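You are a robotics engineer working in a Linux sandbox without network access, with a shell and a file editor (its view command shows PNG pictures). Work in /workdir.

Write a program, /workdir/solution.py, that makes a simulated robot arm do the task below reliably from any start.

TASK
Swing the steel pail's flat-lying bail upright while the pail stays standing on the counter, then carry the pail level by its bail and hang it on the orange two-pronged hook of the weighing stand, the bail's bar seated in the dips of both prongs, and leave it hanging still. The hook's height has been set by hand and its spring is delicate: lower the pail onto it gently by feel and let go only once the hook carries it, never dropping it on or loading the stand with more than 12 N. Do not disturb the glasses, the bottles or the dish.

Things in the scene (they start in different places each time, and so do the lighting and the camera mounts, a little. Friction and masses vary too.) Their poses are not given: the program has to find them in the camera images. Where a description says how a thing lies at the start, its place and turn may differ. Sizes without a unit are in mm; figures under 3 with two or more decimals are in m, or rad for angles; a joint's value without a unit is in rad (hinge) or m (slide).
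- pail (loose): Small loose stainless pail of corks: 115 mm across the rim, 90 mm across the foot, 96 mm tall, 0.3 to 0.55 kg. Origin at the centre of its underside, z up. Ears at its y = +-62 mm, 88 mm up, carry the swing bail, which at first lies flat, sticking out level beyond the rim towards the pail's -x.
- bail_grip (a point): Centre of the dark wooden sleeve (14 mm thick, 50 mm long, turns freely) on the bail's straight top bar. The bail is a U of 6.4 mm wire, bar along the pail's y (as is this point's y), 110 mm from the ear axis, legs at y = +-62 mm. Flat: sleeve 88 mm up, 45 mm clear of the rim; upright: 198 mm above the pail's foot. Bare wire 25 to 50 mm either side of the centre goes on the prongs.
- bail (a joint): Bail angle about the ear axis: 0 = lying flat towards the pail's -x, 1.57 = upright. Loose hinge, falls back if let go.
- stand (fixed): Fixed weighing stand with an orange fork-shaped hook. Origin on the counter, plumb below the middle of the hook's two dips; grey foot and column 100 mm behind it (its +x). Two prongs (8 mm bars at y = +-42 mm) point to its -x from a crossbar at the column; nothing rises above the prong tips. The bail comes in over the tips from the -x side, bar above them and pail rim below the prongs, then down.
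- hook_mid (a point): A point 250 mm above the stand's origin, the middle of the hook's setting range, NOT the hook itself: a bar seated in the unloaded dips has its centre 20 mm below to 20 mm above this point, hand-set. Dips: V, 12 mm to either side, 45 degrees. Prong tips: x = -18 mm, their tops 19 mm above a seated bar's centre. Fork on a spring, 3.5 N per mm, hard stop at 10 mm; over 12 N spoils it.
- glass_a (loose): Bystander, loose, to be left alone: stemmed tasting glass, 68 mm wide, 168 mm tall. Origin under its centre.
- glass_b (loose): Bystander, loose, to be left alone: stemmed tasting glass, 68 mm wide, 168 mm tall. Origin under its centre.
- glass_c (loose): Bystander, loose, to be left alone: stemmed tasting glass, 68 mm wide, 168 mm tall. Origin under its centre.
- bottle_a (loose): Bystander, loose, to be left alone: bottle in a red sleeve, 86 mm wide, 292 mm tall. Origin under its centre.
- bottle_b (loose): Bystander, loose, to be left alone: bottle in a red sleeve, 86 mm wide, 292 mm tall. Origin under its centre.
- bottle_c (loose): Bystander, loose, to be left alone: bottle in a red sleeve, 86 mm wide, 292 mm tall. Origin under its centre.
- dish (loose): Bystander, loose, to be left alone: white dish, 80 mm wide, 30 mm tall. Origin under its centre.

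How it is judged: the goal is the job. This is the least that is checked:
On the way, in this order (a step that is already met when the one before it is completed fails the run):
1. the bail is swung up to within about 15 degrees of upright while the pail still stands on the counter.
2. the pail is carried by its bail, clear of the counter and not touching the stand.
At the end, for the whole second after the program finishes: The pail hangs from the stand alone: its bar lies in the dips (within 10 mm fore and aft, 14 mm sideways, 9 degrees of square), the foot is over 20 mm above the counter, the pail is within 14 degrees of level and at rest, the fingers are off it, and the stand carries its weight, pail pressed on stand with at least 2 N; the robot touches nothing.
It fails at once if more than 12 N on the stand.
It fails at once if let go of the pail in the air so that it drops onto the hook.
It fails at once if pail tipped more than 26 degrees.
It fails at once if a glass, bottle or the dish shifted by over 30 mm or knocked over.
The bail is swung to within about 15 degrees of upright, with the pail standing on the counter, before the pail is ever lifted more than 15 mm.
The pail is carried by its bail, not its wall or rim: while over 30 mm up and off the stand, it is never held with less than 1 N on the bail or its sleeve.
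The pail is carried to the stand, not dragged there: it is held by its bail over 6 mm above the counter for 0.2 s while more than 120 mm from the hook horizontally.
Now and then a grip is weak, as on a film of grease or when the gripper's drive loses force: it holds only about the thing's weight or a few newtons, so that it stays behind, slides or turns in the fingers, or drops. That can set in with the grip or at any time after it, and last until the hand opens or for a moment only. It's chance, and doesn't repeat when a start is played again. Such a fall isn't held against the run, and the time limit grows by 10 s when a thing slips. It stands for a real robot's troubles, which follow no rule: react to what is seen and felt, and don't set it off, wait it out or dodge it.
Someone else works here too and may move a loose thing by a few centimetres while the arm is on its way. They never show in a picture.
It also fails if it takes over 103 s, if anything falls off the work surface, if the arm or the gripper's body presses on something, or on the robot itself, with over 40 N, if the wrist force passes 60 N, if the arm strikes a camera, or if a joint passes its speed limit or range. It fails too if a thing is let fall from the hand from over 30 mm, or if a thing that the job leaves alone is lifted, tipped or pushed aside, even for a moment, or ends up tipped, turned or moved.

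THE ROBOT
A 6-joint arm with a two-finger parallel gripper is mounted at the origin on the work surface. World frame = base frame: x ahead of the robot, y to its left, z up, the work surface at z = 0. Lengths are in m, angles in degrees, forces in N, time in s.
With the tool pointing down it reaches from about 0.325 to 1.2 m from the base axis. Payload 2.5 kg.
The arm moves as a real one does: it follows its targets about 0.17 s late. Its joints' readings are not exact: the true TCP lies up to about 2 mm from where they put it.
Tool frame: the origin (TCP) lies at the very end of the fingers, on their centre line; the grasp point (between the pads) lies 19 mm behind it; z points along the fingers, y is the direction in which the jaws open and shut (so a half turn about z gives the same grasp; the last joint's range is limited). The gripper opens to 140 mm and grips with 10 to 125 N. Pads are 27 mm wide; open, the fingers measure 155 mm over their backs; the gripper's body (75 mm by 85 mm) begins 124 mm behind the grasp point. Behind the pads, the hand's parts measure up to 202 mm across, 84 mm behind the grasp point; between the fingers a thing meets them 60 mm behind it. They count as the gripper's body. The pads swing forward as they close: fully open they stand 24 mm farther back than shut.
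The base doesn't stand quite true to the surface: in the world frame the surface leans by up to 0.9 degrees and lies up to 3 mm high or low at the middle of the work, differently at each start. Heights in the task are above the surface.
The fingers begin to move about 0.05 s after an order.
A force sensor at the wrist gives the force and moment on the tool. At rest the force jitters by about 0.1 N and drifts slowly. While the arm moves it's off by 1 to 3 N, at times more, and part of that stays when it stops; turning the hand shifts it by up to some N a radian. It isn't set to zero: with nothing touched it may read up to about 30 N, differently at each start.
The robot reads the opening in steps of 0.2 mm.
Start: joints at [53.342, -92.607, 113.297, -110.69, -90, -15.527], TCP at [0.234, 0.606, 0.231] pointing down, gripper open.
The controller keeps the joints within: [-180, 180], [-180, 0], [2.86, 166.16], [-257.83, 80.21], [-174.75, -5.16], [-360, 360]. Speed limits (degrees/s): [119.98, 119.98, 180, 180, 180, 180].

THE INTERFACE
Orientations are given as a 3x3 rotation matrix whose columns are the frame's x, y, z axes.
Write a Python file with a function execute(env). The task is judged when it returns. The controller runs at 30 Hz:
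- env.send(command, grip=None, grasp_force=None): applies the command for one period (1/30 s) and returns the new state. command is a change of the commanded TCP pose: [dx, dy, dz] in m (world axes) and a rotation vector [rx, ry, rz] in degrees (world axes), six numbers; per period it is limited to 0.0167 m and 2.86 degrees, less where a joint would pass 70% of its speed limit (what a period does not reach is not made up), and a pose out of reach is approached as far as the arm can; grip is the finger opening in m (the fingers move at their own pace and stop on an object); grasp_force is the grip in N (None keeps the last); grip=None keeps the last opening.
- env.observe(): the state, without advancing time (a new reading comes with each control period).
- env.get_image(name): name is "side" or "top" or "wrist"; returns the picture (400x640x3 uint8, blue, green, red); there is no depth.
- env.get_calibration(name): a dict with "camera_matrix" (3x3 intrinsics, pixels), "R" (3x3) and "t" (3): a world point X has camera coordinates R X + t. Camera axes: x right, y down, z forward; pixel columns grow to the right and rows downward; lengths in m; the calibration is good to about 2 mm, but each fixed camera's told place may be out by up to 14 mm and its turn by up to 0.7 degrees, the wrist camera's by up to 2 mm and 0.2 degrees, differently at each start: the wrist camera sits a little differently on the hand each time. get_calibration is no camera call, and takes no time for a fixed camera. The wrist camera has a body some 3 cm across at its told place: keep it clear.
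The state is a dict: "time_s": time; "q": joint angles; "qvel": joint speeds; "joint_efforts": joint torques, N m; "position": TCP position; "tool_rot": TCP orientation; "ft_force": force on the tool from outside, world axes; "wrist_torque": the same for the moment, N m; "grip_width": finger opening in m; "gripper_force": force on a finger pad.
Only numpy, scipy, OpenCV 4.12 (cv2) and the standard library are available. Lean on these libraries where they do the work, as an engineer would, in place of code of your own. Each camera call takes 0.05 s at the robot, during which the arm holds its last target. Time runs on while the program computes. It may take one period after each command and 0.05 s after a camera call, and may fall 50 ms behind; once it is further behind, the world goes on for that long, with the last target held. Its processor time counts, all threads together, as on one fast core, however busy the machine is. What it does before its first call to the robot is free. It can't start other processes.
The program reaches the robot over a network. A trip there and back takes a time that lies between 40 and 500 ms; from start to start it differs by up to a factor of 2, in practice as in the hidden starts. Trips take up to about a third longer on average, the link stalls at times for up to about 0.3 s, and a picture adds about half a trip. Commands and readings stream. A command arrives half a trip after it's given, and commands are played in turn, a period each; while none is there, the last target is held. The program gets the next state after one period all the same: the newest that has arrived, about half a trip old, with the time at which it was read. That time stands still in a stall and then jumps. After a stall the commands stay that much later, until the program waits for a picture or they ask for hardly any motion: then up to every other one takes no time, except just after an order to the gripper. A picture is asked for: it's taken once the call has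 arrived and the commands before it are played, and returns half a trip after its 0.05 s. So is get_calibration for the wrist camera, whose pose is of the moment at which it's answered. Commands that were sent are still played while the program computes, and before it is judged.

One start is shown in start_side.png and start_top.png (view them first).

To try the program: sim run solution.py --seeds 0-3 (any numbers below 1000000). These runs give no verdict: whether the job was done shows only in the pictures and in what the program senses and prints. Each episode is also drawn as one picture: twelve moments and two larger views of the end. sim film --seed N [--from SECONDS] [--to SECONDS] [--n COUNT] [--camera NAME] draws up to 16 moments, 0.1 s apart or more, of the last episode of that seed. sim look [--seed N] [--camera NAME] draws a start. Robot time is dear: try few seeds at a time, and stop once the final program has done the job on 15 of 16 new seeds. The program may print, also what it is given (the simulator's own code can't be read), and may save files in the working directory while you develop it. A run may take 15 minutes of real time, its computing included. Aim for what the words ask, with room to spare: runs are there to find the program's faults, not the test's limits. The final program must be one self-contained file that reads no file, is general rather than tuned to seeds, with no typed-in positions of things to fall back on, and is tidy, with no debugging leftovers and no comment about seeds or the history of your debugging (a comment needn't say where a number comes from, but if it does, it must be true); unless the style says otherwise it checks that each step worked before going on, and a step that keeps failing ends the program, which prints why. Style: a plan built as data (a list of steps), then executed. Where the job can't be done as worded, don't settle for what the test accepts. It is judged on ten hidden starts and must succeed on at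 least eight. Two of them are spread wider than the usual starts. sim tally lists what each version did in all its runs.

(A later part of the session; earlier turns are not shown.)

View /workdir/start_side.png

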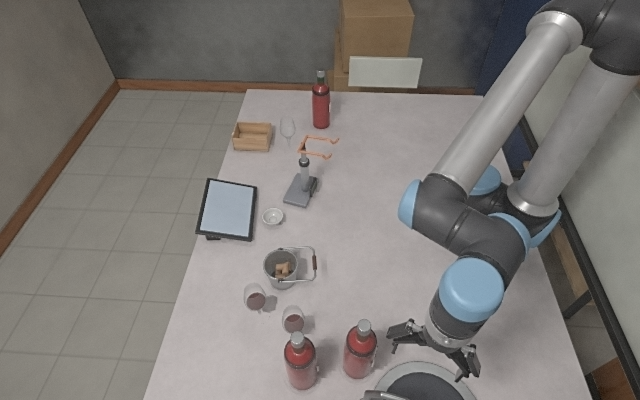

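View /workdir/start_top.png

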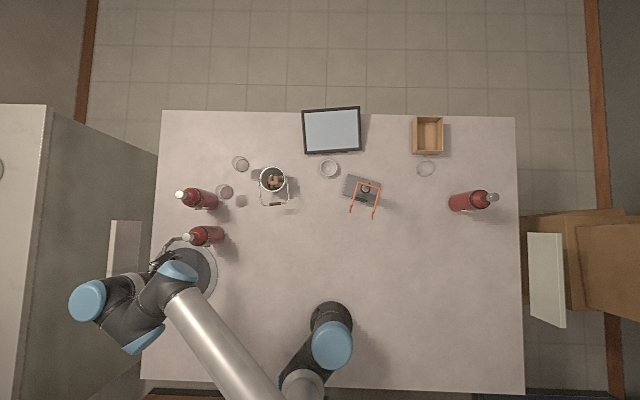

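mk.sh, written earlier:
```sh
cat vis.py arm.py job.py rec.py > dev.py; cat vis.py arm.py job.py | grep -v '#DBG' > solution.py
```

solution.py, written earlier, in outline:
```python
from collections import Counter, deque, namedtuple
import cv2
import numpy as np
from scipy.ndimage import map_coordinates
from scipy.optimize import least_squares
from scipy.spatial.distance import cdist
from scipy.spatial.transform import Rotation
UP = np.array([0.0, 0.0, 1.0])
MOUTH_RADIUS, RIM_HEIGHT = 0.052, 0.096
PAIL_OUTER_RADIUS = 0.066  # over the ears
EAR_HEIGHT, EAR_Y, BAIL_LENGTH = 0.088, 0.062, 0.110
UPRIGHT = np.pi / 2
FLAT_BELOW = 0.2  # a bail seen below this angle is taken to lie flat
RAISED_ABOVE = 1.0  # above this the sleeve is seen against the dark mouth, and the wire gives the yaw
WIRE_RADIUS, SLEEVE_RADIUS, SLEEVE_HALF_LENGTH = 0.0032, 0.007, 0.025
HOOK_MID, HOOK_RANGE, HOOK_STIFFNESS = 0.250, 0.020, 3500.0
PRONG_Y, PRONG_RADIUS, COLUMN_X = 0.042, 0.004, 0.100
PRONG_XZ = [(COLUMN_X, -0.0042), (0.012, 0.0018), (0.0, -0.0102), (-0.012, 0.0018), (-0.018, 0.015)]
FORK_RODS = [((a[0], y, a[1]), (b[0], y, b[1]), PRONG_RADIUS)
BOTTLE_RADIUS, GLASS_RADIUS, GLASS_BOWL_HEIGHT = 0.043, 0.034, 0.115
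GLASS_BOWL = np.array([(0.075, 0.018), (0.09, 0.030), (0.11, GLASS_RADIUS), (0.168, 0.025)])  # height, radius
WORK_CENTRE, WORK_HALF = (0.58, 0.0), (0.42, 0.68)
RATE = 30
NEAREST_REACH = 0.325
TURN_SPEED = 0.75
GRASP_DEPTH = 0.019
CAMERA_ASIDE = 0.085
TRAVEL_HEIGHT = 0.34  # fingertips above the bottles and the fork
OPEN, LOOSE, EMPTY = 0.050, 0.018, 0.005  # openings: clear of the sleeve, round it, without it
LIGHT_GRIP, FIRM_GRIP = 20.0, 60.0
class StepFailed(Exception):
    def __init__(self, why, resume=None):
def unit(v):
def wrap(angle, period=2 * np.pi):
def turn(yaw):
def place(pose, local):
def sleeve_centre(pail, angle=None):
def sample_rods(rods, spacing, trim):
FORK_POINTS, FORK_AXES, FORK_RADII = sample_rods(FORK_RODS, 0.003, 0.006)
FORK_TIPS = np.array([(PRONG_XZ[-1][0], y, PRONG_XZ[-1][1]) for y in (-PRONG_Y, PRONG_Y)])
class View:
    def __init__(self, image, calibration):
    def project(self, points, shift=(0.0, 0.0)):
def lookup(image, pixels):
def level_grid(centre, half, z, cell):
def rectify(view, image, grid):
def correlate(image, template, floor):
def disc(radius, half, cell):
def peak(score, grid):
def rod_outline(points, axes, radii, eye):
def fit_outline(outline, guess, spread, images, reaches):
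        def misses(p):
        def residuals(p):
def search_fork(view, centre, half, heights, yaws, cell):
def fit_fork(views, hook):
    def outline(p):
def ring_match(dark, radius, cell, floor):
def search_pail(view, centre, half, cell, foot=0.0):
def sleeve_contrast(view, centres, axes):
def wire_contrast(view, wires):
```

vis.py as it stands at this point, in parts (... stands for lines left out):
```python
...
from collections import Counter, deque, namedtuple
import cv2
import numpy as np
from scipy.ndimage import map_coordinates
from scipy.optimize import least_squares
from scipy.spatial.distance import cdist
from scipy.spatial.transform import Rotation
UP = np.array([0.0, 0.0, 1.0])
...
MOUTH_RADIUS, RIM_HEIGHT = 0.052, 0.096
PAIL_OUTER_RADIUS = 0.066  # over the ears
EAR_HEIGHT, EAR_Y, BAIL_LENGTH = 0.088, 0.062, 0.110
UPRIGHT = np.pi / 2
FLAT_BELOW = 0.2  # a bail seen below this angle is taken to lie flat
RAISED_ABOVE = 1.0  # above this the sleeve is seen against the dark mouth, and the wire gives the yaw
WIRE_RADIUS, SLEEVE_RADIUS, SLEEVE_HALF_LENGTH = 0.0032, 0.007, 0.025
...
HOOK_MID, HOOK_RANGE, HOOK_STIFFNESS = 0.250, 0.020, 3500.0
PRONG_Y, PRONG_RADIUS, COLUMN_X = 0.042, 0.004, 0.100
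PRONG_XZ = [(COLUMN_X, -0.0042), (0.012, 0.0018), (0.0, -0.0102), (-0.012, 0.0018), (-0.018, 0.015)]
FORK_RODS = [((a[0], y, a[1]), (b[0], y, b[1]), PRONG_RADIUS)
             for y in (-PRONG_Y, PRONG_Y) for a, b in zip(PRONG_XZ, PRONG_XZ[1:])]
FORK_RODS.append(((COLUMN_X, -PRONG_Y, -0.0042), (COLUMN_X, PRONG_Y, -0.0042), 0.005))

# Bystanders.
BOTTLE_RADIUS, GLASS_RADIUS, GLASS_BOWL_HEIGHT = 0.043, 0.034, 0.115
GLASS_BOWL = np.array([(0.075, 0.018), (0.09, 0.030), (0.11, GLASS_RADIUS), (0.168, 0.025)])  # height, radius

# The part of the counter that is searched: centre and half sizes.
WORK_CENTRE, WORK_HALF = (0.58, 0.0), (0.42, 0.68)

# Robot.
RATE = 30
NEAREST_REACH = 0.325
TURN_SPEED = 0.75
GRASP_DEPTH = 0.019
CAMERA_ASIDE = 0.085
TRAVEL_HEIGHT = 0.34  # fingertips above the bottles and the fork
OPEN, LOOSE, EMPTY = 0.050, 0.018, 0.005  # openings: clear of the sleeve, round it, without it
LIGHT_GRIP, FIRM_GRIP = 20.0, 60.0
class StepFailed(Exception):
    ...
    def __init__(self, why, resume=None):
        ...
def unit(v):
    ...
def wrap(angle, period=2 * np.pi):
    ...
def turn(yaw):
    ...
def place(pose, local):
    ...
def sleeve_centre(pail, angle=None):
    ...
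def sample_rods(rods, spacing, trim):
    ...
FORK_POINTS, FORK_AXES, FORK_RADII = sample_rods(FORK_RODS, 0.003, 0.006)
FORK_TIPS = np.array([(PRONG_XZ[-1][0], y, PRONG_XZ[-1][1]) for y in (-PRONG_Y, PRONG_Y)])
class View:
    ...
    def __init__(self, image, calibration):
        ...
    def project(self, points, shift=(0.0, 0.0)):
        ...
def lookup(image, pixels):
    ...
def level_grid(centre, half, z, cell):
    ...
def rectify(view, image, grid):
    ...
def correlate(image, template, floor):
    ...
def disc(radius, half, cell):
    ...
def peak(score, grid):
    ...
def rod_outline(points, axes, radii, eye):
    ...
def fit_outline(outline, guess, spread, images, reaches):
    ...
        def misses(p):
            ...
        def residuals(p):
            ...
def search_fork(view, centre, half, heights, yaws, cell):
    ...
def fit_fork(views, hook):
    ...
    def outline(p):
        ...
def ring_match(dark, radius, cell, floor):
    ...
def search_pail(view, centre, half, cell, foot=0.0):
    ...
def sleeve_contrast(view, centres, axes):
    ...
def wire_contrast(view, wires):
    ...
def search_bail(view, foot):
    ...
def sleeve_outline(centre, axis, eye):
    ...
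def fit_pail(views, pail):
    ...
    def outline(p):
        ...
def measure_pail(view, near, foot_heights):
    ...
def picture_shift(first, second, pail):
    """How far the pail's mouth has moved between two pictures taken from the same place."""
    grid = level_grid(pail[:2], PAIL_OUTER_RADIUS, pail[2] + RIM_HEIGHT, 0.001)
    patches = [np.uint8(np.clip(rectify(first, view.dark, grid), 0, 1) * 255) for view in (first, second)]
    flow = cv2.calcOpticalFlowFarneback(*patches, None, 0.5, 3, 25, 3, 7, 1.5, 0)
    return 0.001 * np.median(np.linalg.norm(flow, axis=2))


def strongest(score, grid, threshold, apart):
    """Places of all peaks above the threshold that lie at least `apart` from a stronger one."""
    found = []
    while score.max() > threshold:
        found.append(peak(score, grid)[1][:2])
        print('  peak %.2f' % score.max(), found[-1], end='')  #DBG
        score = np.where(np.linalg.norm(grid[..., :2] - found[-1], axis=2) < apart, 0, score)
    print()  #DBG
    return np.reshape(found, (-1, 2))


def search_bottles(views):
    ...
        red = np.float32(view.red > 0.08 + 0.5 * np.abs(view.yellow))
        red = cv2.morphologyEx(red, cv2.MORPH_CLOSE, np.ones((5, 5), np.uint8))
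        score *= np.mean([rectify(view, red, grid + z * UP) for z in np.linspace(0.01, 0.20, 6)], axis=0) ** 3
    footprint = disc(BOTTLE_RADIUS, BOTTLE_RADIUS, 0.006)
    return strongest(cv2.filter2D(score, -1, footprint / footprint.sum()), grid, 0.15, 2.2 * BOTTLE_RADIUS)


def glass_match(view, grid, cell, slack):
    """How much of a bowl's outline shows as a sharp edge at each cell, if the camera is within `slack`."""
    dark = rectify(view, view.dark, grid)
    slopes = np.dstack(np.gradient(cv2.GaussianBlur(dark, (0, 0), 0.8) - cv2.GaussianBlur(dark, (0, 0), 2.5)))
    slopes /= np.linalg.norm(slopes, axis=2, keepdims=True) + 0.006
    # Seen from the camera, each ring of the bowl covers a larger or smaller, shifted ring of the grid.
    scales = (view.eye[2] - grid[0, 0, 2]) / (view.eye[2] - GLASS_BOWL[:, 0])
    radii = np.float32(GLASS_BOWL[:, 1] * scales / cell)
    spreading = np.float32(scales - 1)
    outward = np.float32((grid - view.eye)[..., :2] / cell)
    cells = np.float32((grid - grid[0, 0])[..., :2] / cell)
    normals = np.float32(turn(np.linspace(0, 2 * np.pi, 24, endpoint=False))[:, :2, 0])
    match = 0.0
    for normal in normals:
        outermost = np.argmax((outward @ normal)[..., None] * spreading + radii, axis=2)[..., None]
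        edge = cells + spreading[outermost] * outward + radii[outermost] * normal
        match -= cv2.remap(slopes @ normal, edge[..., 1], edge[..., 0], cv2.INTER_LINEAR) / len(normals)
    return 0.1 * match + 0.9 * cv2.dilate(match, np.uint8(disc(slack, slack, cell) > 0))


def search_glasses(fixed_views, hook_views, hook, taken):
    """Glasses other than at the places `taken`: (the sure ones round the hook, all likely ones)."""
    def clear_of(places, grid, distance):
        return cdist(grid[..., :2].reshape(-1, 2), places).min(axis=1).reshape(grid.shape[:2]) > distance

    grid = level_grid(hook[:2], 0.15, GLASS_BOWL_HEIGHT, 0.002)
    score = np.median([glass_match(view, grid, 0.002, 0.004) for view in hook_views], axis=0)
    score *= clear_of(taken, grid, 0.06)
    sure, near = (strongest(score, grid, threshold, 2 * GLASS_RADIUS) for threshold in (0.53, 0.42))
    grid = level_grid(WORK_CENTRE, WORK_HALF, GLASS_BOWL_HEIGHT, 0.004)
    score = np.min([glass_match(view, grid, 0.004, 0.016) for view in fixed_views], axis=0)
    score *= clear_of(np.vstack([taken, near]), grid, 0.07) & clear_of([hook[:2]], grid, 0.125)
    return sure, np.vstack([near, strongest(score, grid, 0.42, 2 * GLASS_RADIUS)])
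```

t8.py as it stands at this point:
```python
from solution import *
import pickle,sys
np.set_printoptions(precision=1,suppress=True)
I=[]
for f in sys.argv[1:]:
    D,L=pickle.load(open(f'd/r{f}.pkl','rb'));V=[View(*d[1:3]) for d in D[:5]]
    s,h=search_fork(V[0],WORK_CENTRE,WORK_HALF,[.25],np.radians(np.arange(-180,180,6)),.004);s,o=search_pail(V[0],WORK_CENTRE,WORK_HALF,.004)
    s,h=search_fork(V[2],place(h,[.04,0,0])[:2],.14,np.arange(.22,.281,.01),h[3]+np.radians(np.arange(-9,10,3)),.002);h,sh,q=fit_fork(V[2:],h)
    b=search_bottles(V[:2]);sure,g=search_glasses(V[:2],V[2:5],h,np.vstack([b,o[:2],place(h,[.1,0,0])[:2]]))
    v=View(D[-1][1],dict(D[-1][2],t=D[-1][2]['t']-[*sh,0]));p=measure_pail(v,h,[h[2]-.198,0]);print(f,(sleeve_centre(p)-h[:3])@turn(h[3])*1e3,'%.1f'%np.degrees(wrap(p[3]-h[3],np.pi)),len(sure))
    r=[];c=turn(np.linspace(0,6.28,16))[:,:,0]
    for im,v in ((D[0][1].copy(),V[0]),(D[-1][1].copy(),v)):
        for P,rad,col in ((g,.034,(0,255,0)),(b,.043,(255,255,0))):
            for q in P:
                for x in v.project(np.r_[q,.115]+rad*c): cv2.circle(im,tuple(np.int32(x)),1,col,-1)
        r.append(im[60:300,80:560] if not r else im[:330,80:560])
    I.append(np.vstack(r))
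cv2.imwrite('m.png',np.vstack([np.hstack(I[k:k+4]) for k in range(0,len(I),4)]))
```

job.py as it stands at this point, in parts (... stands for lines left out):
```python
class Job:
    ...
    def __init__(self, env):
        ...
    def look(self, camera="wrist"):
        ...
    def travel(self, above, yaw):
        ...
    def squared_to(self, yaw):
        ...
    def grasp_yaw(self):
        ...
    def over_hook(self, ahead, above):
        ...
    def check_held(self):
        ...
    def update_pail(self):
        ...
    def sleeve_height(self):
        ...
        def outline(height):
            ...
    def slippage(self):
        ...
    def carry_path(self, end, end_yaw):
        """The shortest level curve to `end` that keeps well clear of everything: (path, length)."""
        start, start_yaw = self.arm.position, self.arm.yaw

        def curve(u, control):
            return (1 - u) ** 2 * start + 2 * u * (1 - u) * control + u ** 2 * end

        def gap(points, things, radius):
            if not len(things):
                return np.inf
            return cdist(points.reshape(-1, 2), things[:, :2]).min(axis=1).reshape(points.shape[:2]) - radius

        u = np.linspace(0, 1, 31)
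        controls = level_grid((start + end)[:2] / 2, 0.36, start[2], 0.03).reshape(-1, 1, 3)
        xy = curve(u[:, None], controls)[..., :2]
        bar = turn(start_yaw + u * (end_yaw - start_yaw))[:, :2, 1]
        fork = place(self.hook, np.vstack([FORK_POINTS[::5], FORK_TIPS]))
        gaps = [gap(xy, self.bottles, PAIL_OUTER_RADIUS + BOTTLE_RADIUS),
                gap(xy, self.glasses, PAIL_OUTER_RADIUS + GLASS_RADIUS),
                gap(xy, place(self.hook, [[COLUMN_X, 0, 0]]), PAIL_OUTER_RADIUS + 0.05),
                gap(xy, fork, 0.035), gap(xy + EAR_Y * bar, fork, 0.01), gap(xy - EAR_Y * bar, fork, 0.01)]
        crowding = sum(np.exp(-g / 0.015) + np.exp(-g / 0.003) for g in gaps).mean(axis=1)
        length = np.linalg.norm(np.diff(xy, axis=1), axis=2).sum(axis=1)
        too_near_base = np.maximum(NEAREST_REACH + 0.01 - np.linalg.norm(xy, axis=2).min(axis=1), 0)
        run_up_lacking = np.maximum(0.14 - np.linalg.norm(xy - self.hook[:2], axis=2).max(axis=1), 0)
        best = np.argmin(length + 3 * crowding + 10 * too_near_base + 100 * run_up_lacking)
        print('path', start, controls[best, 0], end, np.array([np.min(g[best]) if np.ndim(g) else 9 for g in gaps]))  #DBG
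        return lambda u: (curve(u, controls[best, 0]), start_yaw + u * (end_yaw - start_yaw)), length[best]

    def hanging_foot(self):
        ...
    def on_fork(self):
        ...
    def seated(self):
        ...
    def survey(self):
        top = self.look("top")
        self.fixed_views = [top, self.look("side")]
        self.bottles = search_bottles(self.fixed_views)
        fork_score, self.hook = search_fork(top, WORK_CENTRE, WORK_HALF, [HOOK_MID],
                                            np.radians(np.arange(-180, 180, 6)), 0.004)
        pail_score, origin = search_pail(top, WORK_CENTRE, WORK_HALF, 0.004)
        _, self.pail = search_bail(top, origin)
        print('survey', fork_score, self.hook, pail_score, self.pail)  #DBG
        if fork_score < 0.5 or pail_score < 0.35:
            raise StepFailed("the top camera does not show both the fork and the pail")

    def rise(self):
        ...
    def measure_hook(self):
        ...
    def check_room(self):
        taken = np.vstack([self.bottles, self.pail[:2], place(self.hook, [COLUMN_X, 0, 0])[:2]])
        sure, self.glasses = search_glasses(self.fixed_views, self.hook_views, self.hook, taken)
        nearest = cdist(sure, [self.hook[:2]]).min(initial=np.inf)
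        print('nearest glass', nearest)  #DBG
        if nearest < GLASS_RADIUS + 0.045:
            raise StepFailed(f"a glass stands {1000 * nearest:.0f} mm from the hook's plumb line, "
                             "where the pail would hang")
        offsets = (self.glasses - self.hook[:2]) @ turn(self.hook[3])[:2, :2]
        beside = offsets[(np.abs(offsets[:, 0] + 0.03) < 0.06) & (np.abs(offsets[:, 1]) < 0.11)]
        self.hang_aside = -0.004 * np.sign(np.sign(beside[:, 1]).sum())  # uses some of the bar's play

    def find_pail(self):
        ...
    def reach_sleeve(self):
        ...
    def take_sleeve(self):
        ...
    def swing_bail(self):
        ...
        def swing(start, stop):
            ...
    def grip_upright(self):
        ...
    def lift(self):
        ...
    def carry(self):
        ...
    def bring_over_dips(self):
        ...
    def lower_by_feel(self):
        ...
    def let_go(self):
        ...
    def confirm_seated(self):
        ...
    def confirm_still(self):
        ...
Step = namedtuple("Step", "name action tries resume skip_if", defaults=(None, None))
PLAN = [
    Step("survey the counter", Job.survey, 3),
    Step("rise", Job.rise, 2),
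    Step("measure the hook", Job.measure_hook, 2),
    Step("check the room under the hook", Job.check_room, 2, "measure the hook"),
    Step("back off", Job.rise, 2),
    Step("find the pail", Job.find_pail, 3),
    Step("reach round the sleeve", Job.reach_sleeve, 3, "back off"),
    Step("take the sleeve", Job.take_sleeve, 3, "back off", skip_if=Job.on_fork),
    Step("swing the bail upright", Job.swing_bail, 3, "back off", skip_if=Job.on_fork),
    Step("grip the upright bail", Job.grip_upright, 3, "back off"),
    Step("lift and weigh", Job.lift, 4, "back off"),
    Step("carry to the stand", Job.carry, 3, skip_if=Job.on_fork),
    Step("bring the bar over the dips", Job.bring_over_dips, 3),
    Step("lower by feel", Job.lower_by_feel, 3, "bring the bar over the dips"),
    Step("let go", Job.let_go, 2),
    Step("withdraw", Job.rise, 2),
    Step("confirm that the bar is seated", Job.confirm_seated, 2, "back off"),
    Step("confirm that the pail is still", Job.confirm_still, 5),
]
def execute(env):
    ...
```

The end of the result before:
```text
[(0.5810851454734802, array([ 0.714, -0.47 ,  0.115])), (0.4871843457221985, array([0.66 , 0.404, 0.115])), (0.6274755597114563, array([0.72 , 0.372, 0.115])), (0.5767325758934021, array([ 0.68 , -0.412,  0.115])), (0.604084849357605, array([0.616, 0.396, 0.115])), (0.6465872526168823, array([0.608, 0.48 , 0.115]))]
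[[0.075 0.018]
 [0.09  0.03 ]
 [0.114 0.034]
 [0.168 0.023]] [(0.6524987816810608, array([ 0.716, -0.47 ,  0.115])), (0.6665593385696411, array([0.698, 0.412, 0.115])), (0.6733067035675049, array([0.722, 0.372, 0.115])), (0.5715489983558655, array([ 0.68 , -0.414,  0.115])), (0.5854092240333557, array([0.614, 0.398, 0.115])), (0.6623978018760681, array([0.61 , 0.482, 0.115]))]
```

```bash
cd /workdir; sed -i 's/(0.11, GLASS_RADIUS), (0.168, 0.025)/(0.114, GLASS_RADIUS), (0.168, 0.023)/; s/(0.53, 0.42)/(0.45, 0.3)/; s/grid, 0.42, 2/grid, 0.3, 2/' vis.py; sh mk.sh; sed -i 's/from solution/from dev/; s/precision=1/precision=2/' t8.py; time python3 t8.py 87121 59312 43558 87604 96658 52903 75485 45143 8469 89178 98555 65209 | grep -v -E "^fork|^search"
```

View /workdir/m.png

```text
  peak 0.72 [ 0.55 -0.56]  peak 0.16 [0.51 0.52]


  peak 0.64 [0.61 0.46]  peak 0.62 [0.72 0.42]  peak 0.41 [ 0.87 -0.16]  peak 0.40 [0.87 0.09]  peak 0.38 [ 0.91 -0.04]  peak 0.36 [0.8 0.1]  peak 0.36 [ 0.6  -0.17]  peak 0.35 [ 0.86 -0.42]  peak 0.35 [0.55 0.41]  peak 0.33 [0.9 0.2]  peak 0.33 [ 0.87 -0.28]  peak 0.32 [ 0.64 -0.35]  peak 0.32 [0.69 0.02]  peak 0.32 [ 0.88 -0.35]  peak 0.31 [ 0.77 -0.37]  peak 0.31 [ 0.61 -0.46]  peak 0.30 [0.33 0.5 ]
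87121 [ 0.66  0.15 -3.7 ] 0.5 0
  peak 0.64 [ 0.59 -0.5 ]  peak 0.36 [0.41 0.6 ]  peak 0.35 [0.52 0.63]


  peak 0.65 [0.7  0.43]  peak 0.47 [ 0.7  -0.35]  peak 0.38 [0.55 0.49]  peak 0.38 [0.82 0.09]  peak 0.35 [0.22 0.58]  peak 0.35 [0.3  0.58]  peak 0.34 [0.87 0.2 ]  peak 0.34 [ 0.9  -0.06]  peak 0.33 [0.56 0.41]  peak 0.33 [0.65 0.24]  peak 0.32 [ 0.54 -0.01]  peak 0.31 [ 0.88 -0.25]  peak 0.31 [0.88 0.13]  peak 0.31 [ 0.9  -0.32]
59312 [ 0.5   2.33 -1.22] -1.6 0
  peak 0.48 [ 0.54 -0.58]  peak 0.30 [0.53 0.58]


  peak 0.40 [ 0.68 -0.41]  peak 0.38 [0.66 0.45]  peak 0.37 [0.88 0.12]  peak 0.36 [0.22 0.58]  peak 0.33 [0.62 0.52]  peak 0.33 [ 0.88 -0.12]  peak 0.33 [ 0.88 -0.27]  peak 0.33 [0.46 0.63]  peak 0.33 [ 0.86 -0.34]  peak 0.32 [0.79 0.1 ]  peak 0.31 [ 0.88 -0.5 ]
43558 [ 0.71 -0.39 -4.38] -2.1 0
  peak 0.53 [0.56 0.6 ]  peak 0.49 [ 0.6  -0.52]  peak 0.48 [0.39 0.61]


  peak 0.70 [0.65 0.4 ]  peak 0.57 [ 0.72 -0.47]  peak 0.40 [0.6 0.5]  peak 0.38 [0.78 0.12]  peak 0.36 [ 0.88 -0.51]  peak 0.35 [ 0.71 -0.56]  peak 0.34 [0.2  0.58]  peak 0.34 [0.88 0.12]  peak 0.34 [ 0.87 -0.11]  peak 0.34 [ 0.6  -0.44]  peak 0.33 [0.3  0.62]  peak 0.33 [0.88 0.  ]  peak 0.32 [0.48 0.31]  peak 0.32 [0.59 0.35]  peak 0.32 [ 0.78 -0.34]  peak 0.32 [0.68 0.11]  peak 0.31 [ 0.71 -0.33]  peak 0.31 [0.69 0.02]  peak 0.30 [ 0.64 -0.24]
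87604 [ 0.18 -1.82 -4.81] -0.4 0
  peak 0.72 [ 0.6  -0.53]  peak 0.51 [0.6  0.68]  peak 0.51 [0.47 0.56]


  peak 0.68 [0.73 0.39]  peak 0.61 [ 0.66 -0.39]  peak 0.55 [0.62 0.49]  peak 0.40 [ 0.8  -0.33]  peak 0.40 [ 0.88 -0.49]  peak 0.36 [ 0.89 -0.34]  peak 0.36 [0.24 0.59]  peak 0.36 [0.38 0.6 ]  peak 0.36 [0.61 0.4 ]  peak 0.36 [ 0.56 -0.03]  peak 0.35 [0.88 0.12]  peak 0.35 [ 0.87 -0.11]  peak 0.32 [ 0.93 -0.02]  peak 0.31 [0.54 0.52]  peak 0.31 [0.72 0.02]  peak 0.31 [0.18 0.56]  peak 0.31 [0.81 0.12]  peak 0.30 [0.51 0.63]
96658 [ 0.03  0.32 -4.11] 1.0 0
  peak 0.70 [ 0.63 -0.53]  peak 0.55 [0.42 0.58]  peak 0.54 [0.53 0.55]


  peak 0.79 [0.66 0.54]  peak 0.71 [0.63 0.42]  peak 0.39 [ 0.88 -0.3 ]  peak 0.38 [ 0.87 -0.13]  peak 0.37 [0.87 0.1 ]  peak 0.37 [ 0.87 -0.52]  peak 0.36 [ 0.8  -0.18]  peak 0.36 [0.78 0.12]  peak 0.35 [ 0.79 -0.28]  peak 0.35 [0.5  0.24]  peak 0.35 [ 0.71 -0.19]  peak 0.35 [ 0.68 -0.01]  peak 0.34 [0.86 0.18]  peak 0.34 [0.35 0.5 ]  peak 0.34 [ 0.63 -0.41]  peak 0.34 [ 0.81 -0.39]  peak 0.34 [0.23 0.58]  peak 0.33 [ 0.55 -0.47]  peak 0.32 [0.81 0.04]  peak 0.31 [ 0.72 -0.52]  peak 0.31 [ 0.79 -0.48]  peak 0.31 [ 0.55 -0.39]  peak 0.30 [0.77 0.19]
52903 [ 0.09 -0.79 -4.16] 0.2 0
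  peak 0.46 [ 0.59 -0.55]  peak 0.42 [0.37 0.56]  peak 0.35 [0.51 0.56]

  peak 0.32 [ 0.42 -0.22]
  peak 0.68 [0.64 0.44]  peak 0.42 [ 0.86 -0.27]  peak 0.39 [0.54 0.44]  peak 0.37 [ 0.8  -0.34]  peak 0.37 [0.86 0.11]  peak 0.36 [0.8  0.06]  peak 0.36 [ 0.86 -0.13]  peak 0.35 [0.46 0.06]  peak 0.35 [0.21 0.59]  peak 0.34 [0.76 0.12]  peak 0.32 [0.47 0.48]  peak 0.32 [ 0.9  -0.01]  peak 0.32 [ 0.51 -0.08]  peak 0.32 [0.66 0.12]  peak 0.31 [0.36 0.63]  peak 0.31 [ 0.46 -0.04]  peak 0.31 [ 0.88 -0.34]  peak 0.30 [0.59 0.51]  peak 0.30 [0.3  0.49]  peak 0.30 [ 0.5  -0.57]
75485 [ 0.07 -0.44 -4.36] -0.9 0
  peak 0.64 [ 0.6  -0.49]  peak 0.48 [0.55 0.57]  peak 0.34 [0.44 0.58]

  peak 0.37 [0.67 0.4 ]
  peak 0.41 [ 0.58 -0.08]  peak 0.38 [0.26 0.57]  peak 0.37 [0.8  0.06]  peak 0.35 [ 0.62 -0.02]  peak 0.34 [0.86 0.19]  peak 0.34 [0.65 0.59]  peak 0.34 [0.86 0.11]  peak 0.33 [0.69 0.1 ]  peak 0.33 [0.76 0.18]  peak 0.32 [ 0.85 -0.17]  peak 0.32 [ 0.9  -0.09]  peak 0.31 [ 0.7  -0.58]  peak 0.31 [ 0.79 -0.07]  peak 0.31 [0.35 0.68]  peak 0.31 [0.69 0.47]
45143 [ 0.39  1.23 -4.07] -1.0 0
  peak 0.48 [ 0.59 -0.49]  peak 0.45 [0.55 0.59]  peak 0.45 [0.42 0.6 ]

  peak 0.31 [ 0.53 -0.36]
  peak 0.75 [0.71 0.4 ]  peak 0.68 [ 0.71 -0.45]  peak 0.43 [0.55 0.48]  peak 0.40 [ 0.77 -0.32]  peak 0.39 [0.21 0.58]  peak 0.38 [0.46 0.23]  peak 0.37 [ 0.87 -0.12]  peak 0.36 [0.34 0.55]  peak 0.35 [0.77 0.13]  peak 0.34 [0.86 0.11]  peak 0.34 [ 0.69 -0.31]  peak 0.33 [ 0.86 -0.33]  peak 0.32 [ 0.8  -0.07]  peak 0.32 [ 0.86 -0.26]  peak 0.32 [ 0.78 -0.39]  peak 0.32 [ 0.85 -0.49]  peak 0.31 [ 0.53 -0.58]  peak 0.31 [ 0.63 -0.24]  peak 0.31 [0.87 0.24]  peak 0.30 [0.65 0.61]  peak 0.30 [0.69 0.04]
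8469 [-0.25 -0.5  -3.13] -0.7 0
  peak 0.70 [ 0.56 -0.5 ]

  peak 0.37 [0.64 0.24]  peak 0.37 [0.62 0.4 ]
  peak 0.70 [0.64 0.48]  peak 0.62 [ 0.7  -0.44]  peak 0.44 [ 0.88 -0.35]  peak 0.40 [ 0.78 -0.35]  peak 0.39 [ 0.87 -0.52]  peak 0.38 [0.88 0.1 ]  peak 0.38 [0.19 0.56]  peak 0.38 [ 0.87 -0.14]  peak 0.36 [ 0.88 -0.28]  peak 0.35 [ 0.92 -0.04]  peak 0.34 [0.26 0.53]  peak 0.34 [0.81 0.1 ]  peak 0.33 [0.88 0.23]  peak 0.33 [0.7  0.02]  peak 0.32 [0.7 0.2]  peak 0.32 [ 0.87 -0.42]  peak 0.32 [0.81 0.03]  peak 0.31 [ 0.53 -0.19]  peak 0.31 [0.45 0.62]  peak 0.31 [0.3  0.47]  peak 0.30 [0.7  0.43]
89178 [-0.16  0.65 -2.63] -1.9 0
  peak 0.60 [0.36 0.53]  peak 0.50 [0.5  0.59]  peak 0.41 [ 0.64 -0.52]


  peak 0.70 [0.6  0.49]  peak 0.63 [0.64 0.38]  peak 0.42 [ 0.86 -0.28]  peak 0.40 [ 0.62 -0.38]  peak 0.39 [0.89 0.1 ]  peak 0.37 [0.19 0.57]  peak 0.37 [0.42 0.64]  peak 0.36 [0.45 0.51]  peak 0.35 [ 0.79 -0.35]  peak 0.35 [ 0.55 -0.54]  peak 0.35 [0.78 0.12]  peak 0.35 [0.68 0.07]  peak 0.34 [ 0.88 -0.14]  peak 0.34 [ 0.55 -0.46]  peak 0.34 [0.82 0.06]  peak 0.32 [0.28 0.44]  peak 0.31 [0.62 0.3 ]  peak 0.31 [0.34 0.6 ]  peak 0.31 [ 0.71 -0.43]  peak 0.31 [ 0.83 -0.09]  peak 0.31 [0.59 0.56]  peak 0.31 [0.56 0.4 ]  peak 0.31 [ 0.88 -0.48]  peak 0.30 [0.25 0.53]  peak 0.30 [0.54 0.02]
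98555 [ 0.35  0.3  -2.33] -1.0 0
  peak 0.71 [ 0.56 -0.52]  peak 0.60 [0.56 0.58]  peak 0.56 [0.44 0.62]


  peak 0.58 [0.66 0.44]  peak 0.53 [ 0.69 -0.36]  peak 0.43 [0.59 0.48]  peak 0.40 [ 0.86 -0.34]  peak 0.39 [ 0.41 -0.22]  peak 0.38 [0.77 0.17]  peak 0.37 [0.25 0.54]  peak 0.37 [0.87 0.18]  peak 0.36 [0.19 0.58]  peak 0.36 [0.33 0.56]  peak 0.35 [0.87 0.1 ]  peak 0.34 [0.49 0.51]  peak 0.34 [ 0.9  -0.12]  peak 0.34 [0.81 0.06]  peak 0.32 [ 0.78 -0.33]  peak 0.31 [0.34 0.62]  peak 0.31 [ 0.86 -0.17]  peak 0.31 [0.7  0.08]  peak 0.31 [ 0.86 -0.49]  peak 0.30 [ 0.86 -0.27]  peak 0.30 [ 0.46 -0.35]
65209 [0.5  2.34 1.95] -1.8 0

real	0m13.958s
user	0m14.009s
sys	0m0.227s
```

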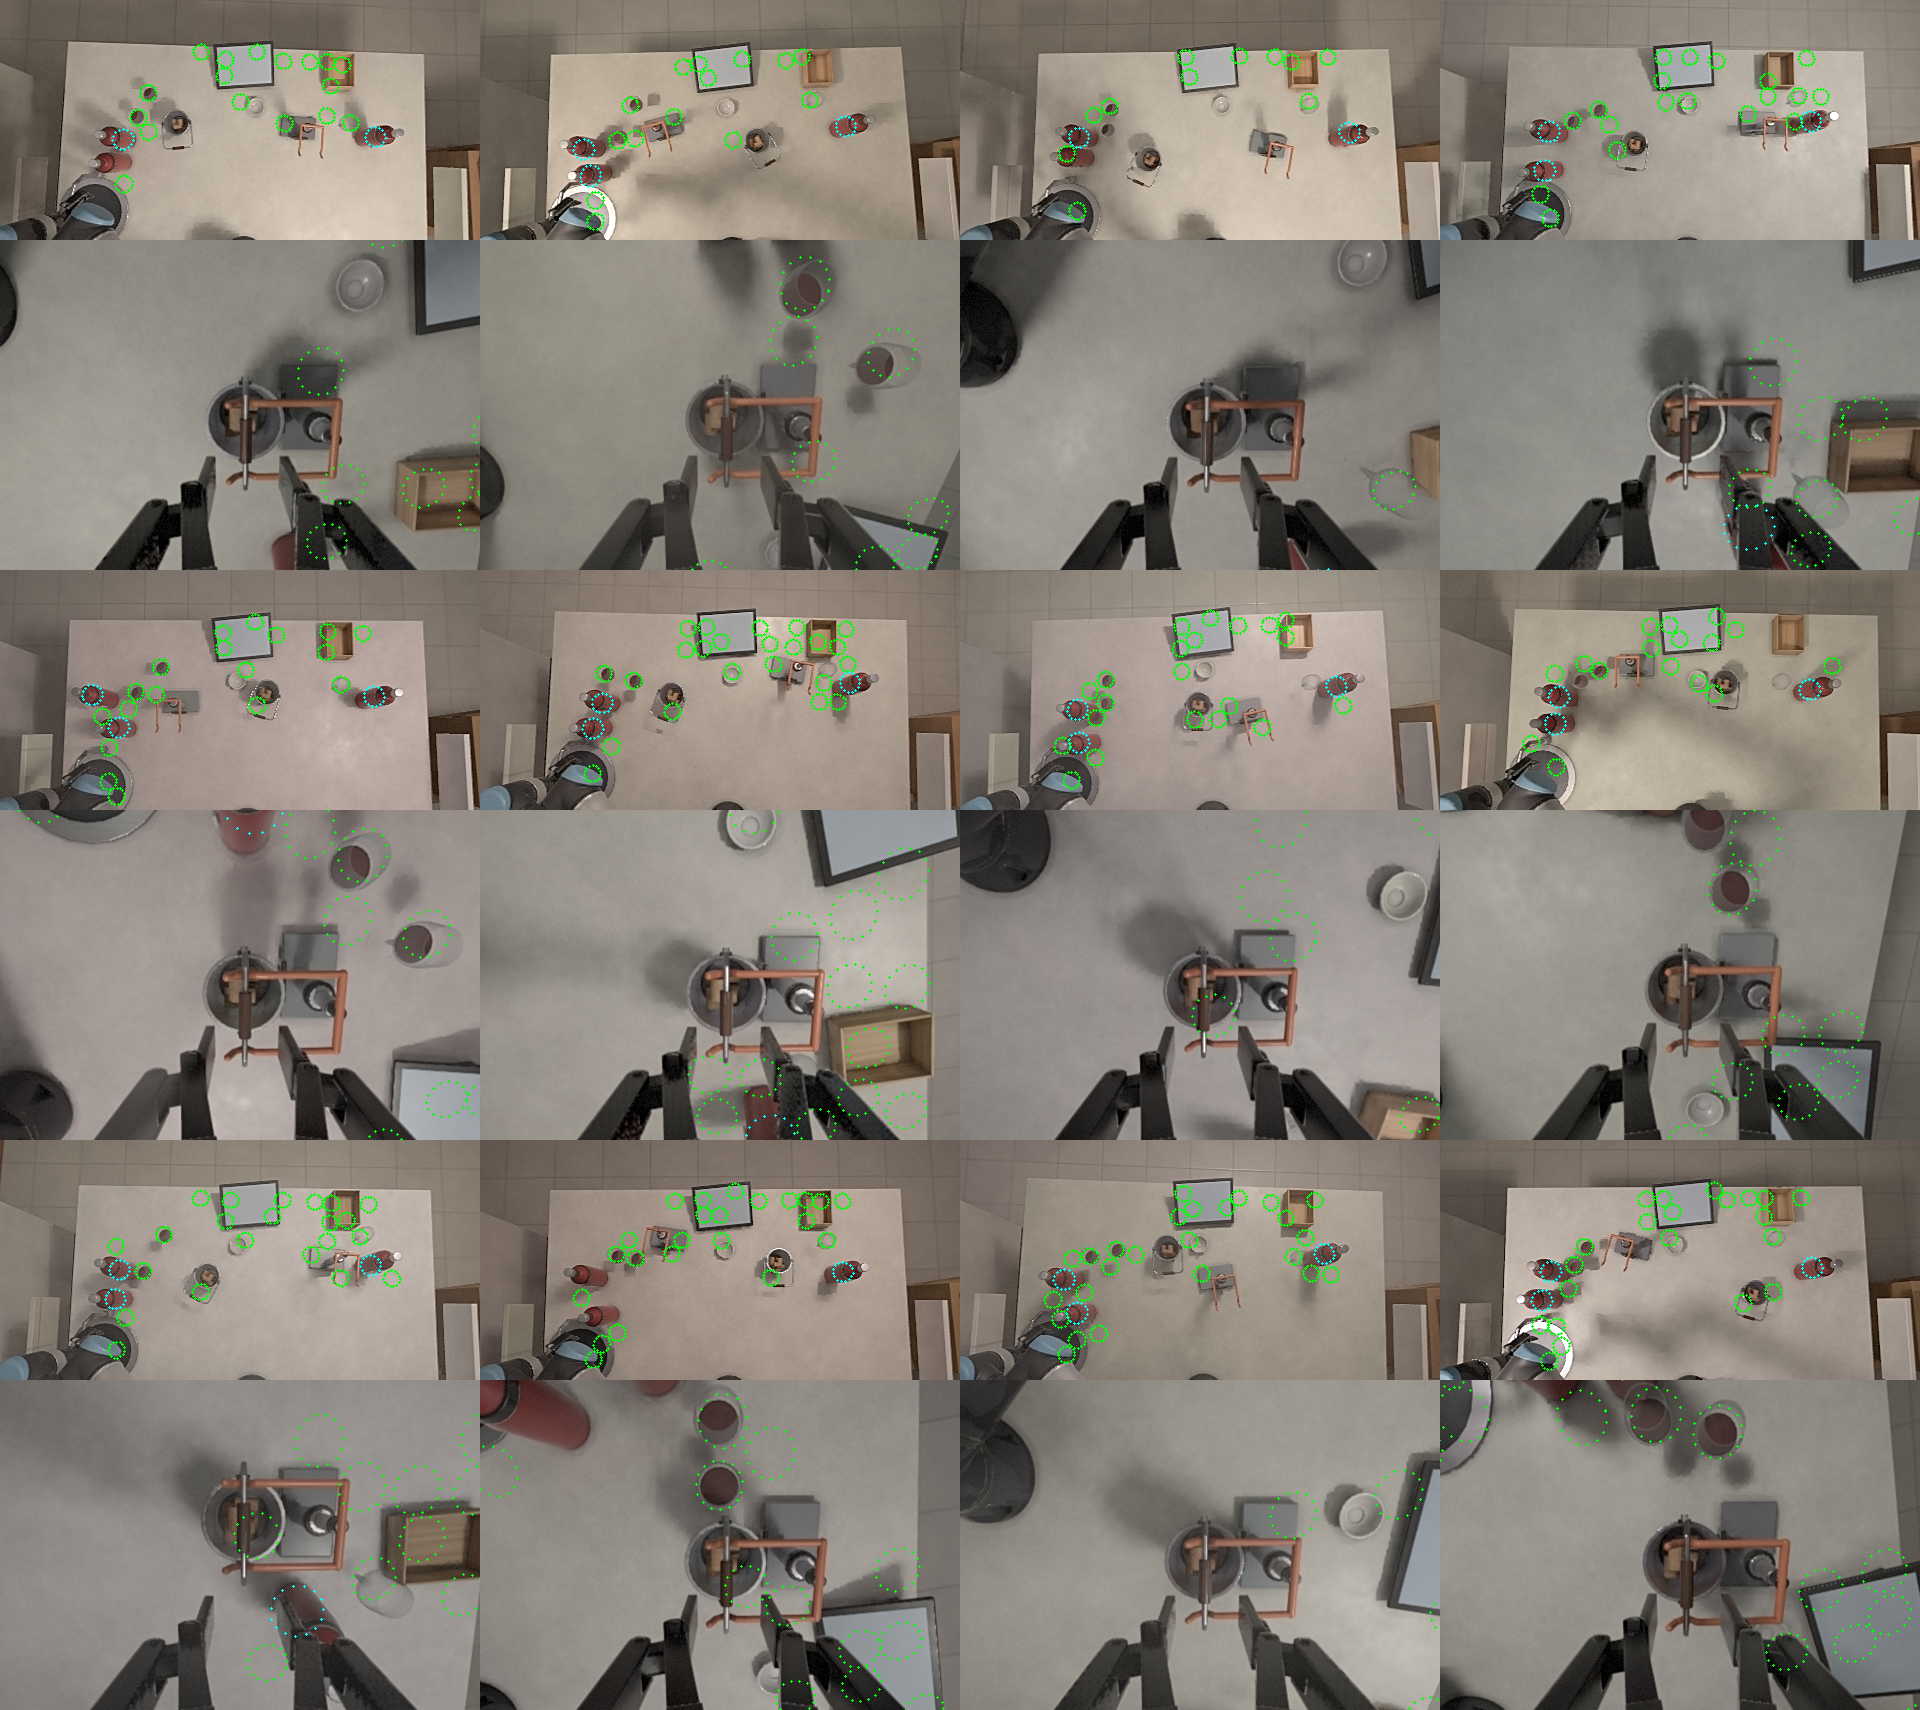

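```bash
cd /workdir; python3 - <<'E'
s=open('vis.py').read()
a=s.index('def strongest');b=s.index('def glass_match(')
s=s[:a]+'''def strongest(score, grid, count, threshold, apart):
    """Rows (x, y, score) of the highest peaks above the threshold, at least `apart` from each other."""
    found = []
    while len(found) < count and score.max() > threshold:
        height, at = peak(score, grid)
        found.append([*at[:2], height])
        score = np.where(np.linalg.norm(grid - at, axis=2) < apart, 0, score)
    print('peaks', np.round(found, 2).tolist())  #DBG
    return np.reshape(found, (-1, 3))


def search_bottles(view):
    """Places above which the picture shows red from the counter up to a bottle's shoulder."""
    grid = level_grid(WORK_CENTRE, WORK_HALF, 0, 0.006)
    red = np.float32(view.red > 0.08 + 0.5 * np.abs(view.yellow))
    red = cv2.morphologyEx(red, cv2.MORPH_CLOSE, np.ones((5, 5), np.uint8))
    score = np.mean([rectify(view, red, grid + z * UP) for z in np.linspace(0.01, 0.20, 6)], axis=0) ** 4
    footprint = disc(BOTTLE_RADIUS, BOTTLE_RADIUS, 0.006)
    score = cv2.filter2D(score, -1, footprint / footprint.sum())
    return strongest(score, grid, 3, 0.15, 2.1 * BOTTLE_RADIUS)[:, :2]


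'''+s[b:]
a=s.index('def search_glasses(')
s=s[:a]+'''def search_glasses(fixed_views, wrist_views, taken):
    """Rows (x, y, score) of the glasses that the views agree on, other than at the places `taken`."""
    cell = 0.004
    grid = level_grid(WORK_CENTRE, WORK_HALF, GLASS_BOWL_HEIGHT, cell)
    total, count = sum(glass_match(view, grid, cell, 0.016) for view in fixed_views), len(fixed_views)
    for view in wrist_views:
        height, width = view.dark.shape
        pixels = view.project(grid)
        in_sight = np.all((pixels > 15) & (pixels < (width - 15, height / 2)), axis=2)  # fingers fill the rest
        total, count = total + in_sight * glass_match(view, grid, cell, cell), count + in_sight
    free = cdist(grid[..., :2].reshape(-1, 2), taken).min(axis=1).reshape(total.shape) > 0.065
    return strongest(free * total / count, grid, 3, 0.42, 2 * GLASS_RADIUS)

'''
open('vis.py','w').write(s)
s=open('job.py').read()
s=s.replace("search_bottles(self.fixed_views)","search_bottles(top)")
s=s.replace('''        sure, self.glasses = search_glasses(self.fixed_views, self.hook_views, self.hook, taken)
''','''        found = search_glasses(self.fixed_views, self.hook_views, taken)
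        self.glasses, sure = found[:, :2], found[found[:, 2] > 0.5, :2]
''')
s=s.replace("np.exp(-g / 0.015) + np.exp(-g / 0.003)","np.exp(-g / 0.015) + 10 * (g < 0.003)")
open('job.py','w').write(s)
E
sh mk.sh; sed -i 's/search_bottles(V\[:2\]);sure,g=search_glasses(V\[:2\],V\[2:5\],h,\(.*\)$/search_bottles(V[0]);sure=g=search_glasses(V[:2],V[2:5],\1[:,:2]/; s/;p=measure_pail.*$//' t8.py;  python3 t8.py 87121 59312 43558 87604 96658 52903 75485 45143 8469 89178 29557 65209 | grep peaks
```

View /workdir/m.png

```text
peaks [[0.56, -0.56, 0.83], [0.42, 0.55, 0.82], [0.52, 0.53, 0.8]]
peaks [[0.61, 0.46, 0.66], [0.71, 0.4, 0.65], [0.61, -0.44, 0.51]]
peaks [[0.53, 0.62, 0.82], [0.59, -0.5, 0.82], [0.42, 0.59, 0.75]]
peaks [[0.7, 0.42, 0.66], [0.7, -0.35, 0.49]]
peaks [[0.45, 0.59, 0.85], [0.53, -0.58, 0.81], [0.54, 0.58, 0.76]]
peaks [[0.67, 0.45, 0.52], [0.59, 0.46, 0.43]]
peaks [[0.39, 0.61, 0.81], [0.56, 0.59, 0.8], [0.6, -0.5, 0.77]]
peaks [[0.66, 0.39, 0.73], [0.72, -0.46, 0.6], [0.68, 0.09, 0.55]]
peaks [[0.6, 0.68, 0.8], [0.47, 0.56, 0.76], [0.6, -0.53, 0.71]]
peaks [[0.72, 0.37, 0.71], [0.66, -0.38, 0.67], [0.62, 0.48, 0.56]]
peaks [[0.43, 0.58, 0.83], [0.54, 0.55, 0.81], [0.62, -0.53, 0.8]]
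peaks [[0.66, 0.54, 0.8], [0.63, 0.42, 0.75], [0.69, -0.43, 0.52]]
peaks [[0.51, 0.55, 0.77], [0.37, 0.54, 0.75], [0.59, -0.55, 0.68]]
peaks [[0.64, 0.44, 0.7], [0.54, 0.46, 0.55], [0.67, 0.12, 0.49]]
peaks [[0.56, 0.56, 0.83], [0.44, 0.58, 0.82], [0.6, -0.49, 0.8]]
peaks [[0.66, 0.41, 0.46], [0.64, -0.36, 0.44], [0.57, -0.08, 0.43]]
peaks [[0.43, 0.61, 0.79], [0.56, 0.59, 0.73], [0.6, -0.5, 0.65]]
peaks [[0.71, 0.4, 0.77], [0.54, 0.48, 0.61], [0.72, -0.47, 0.58]]
peaks [[0.54, 0.59, 0.82], [0.56, -0.5, 0.77], [0.38, 0.53, 0.77]]
peaks [[0.64, 0.47, 0.73], [0.7, -0.44, 0.71], [0.88, -0.35, 0.46]]
peaks [[0.53, 0.58, 0.78], [0.59, -0.55, 0.77], [0.4, 0.55, 0.69]]
peaks [[0.67, -0.37, 0.49], [0.6, 0.34, 0.45]]
peaks [[0.55, -0.53, 0.82], [0.45, 0.61, 0.79], [0.57, 0.58, 0.75]]
peaks [[0.67, 0.44, 0.67], [0.68, -0.37, 0.64], [0.58, 0.48, 0.44]]
```

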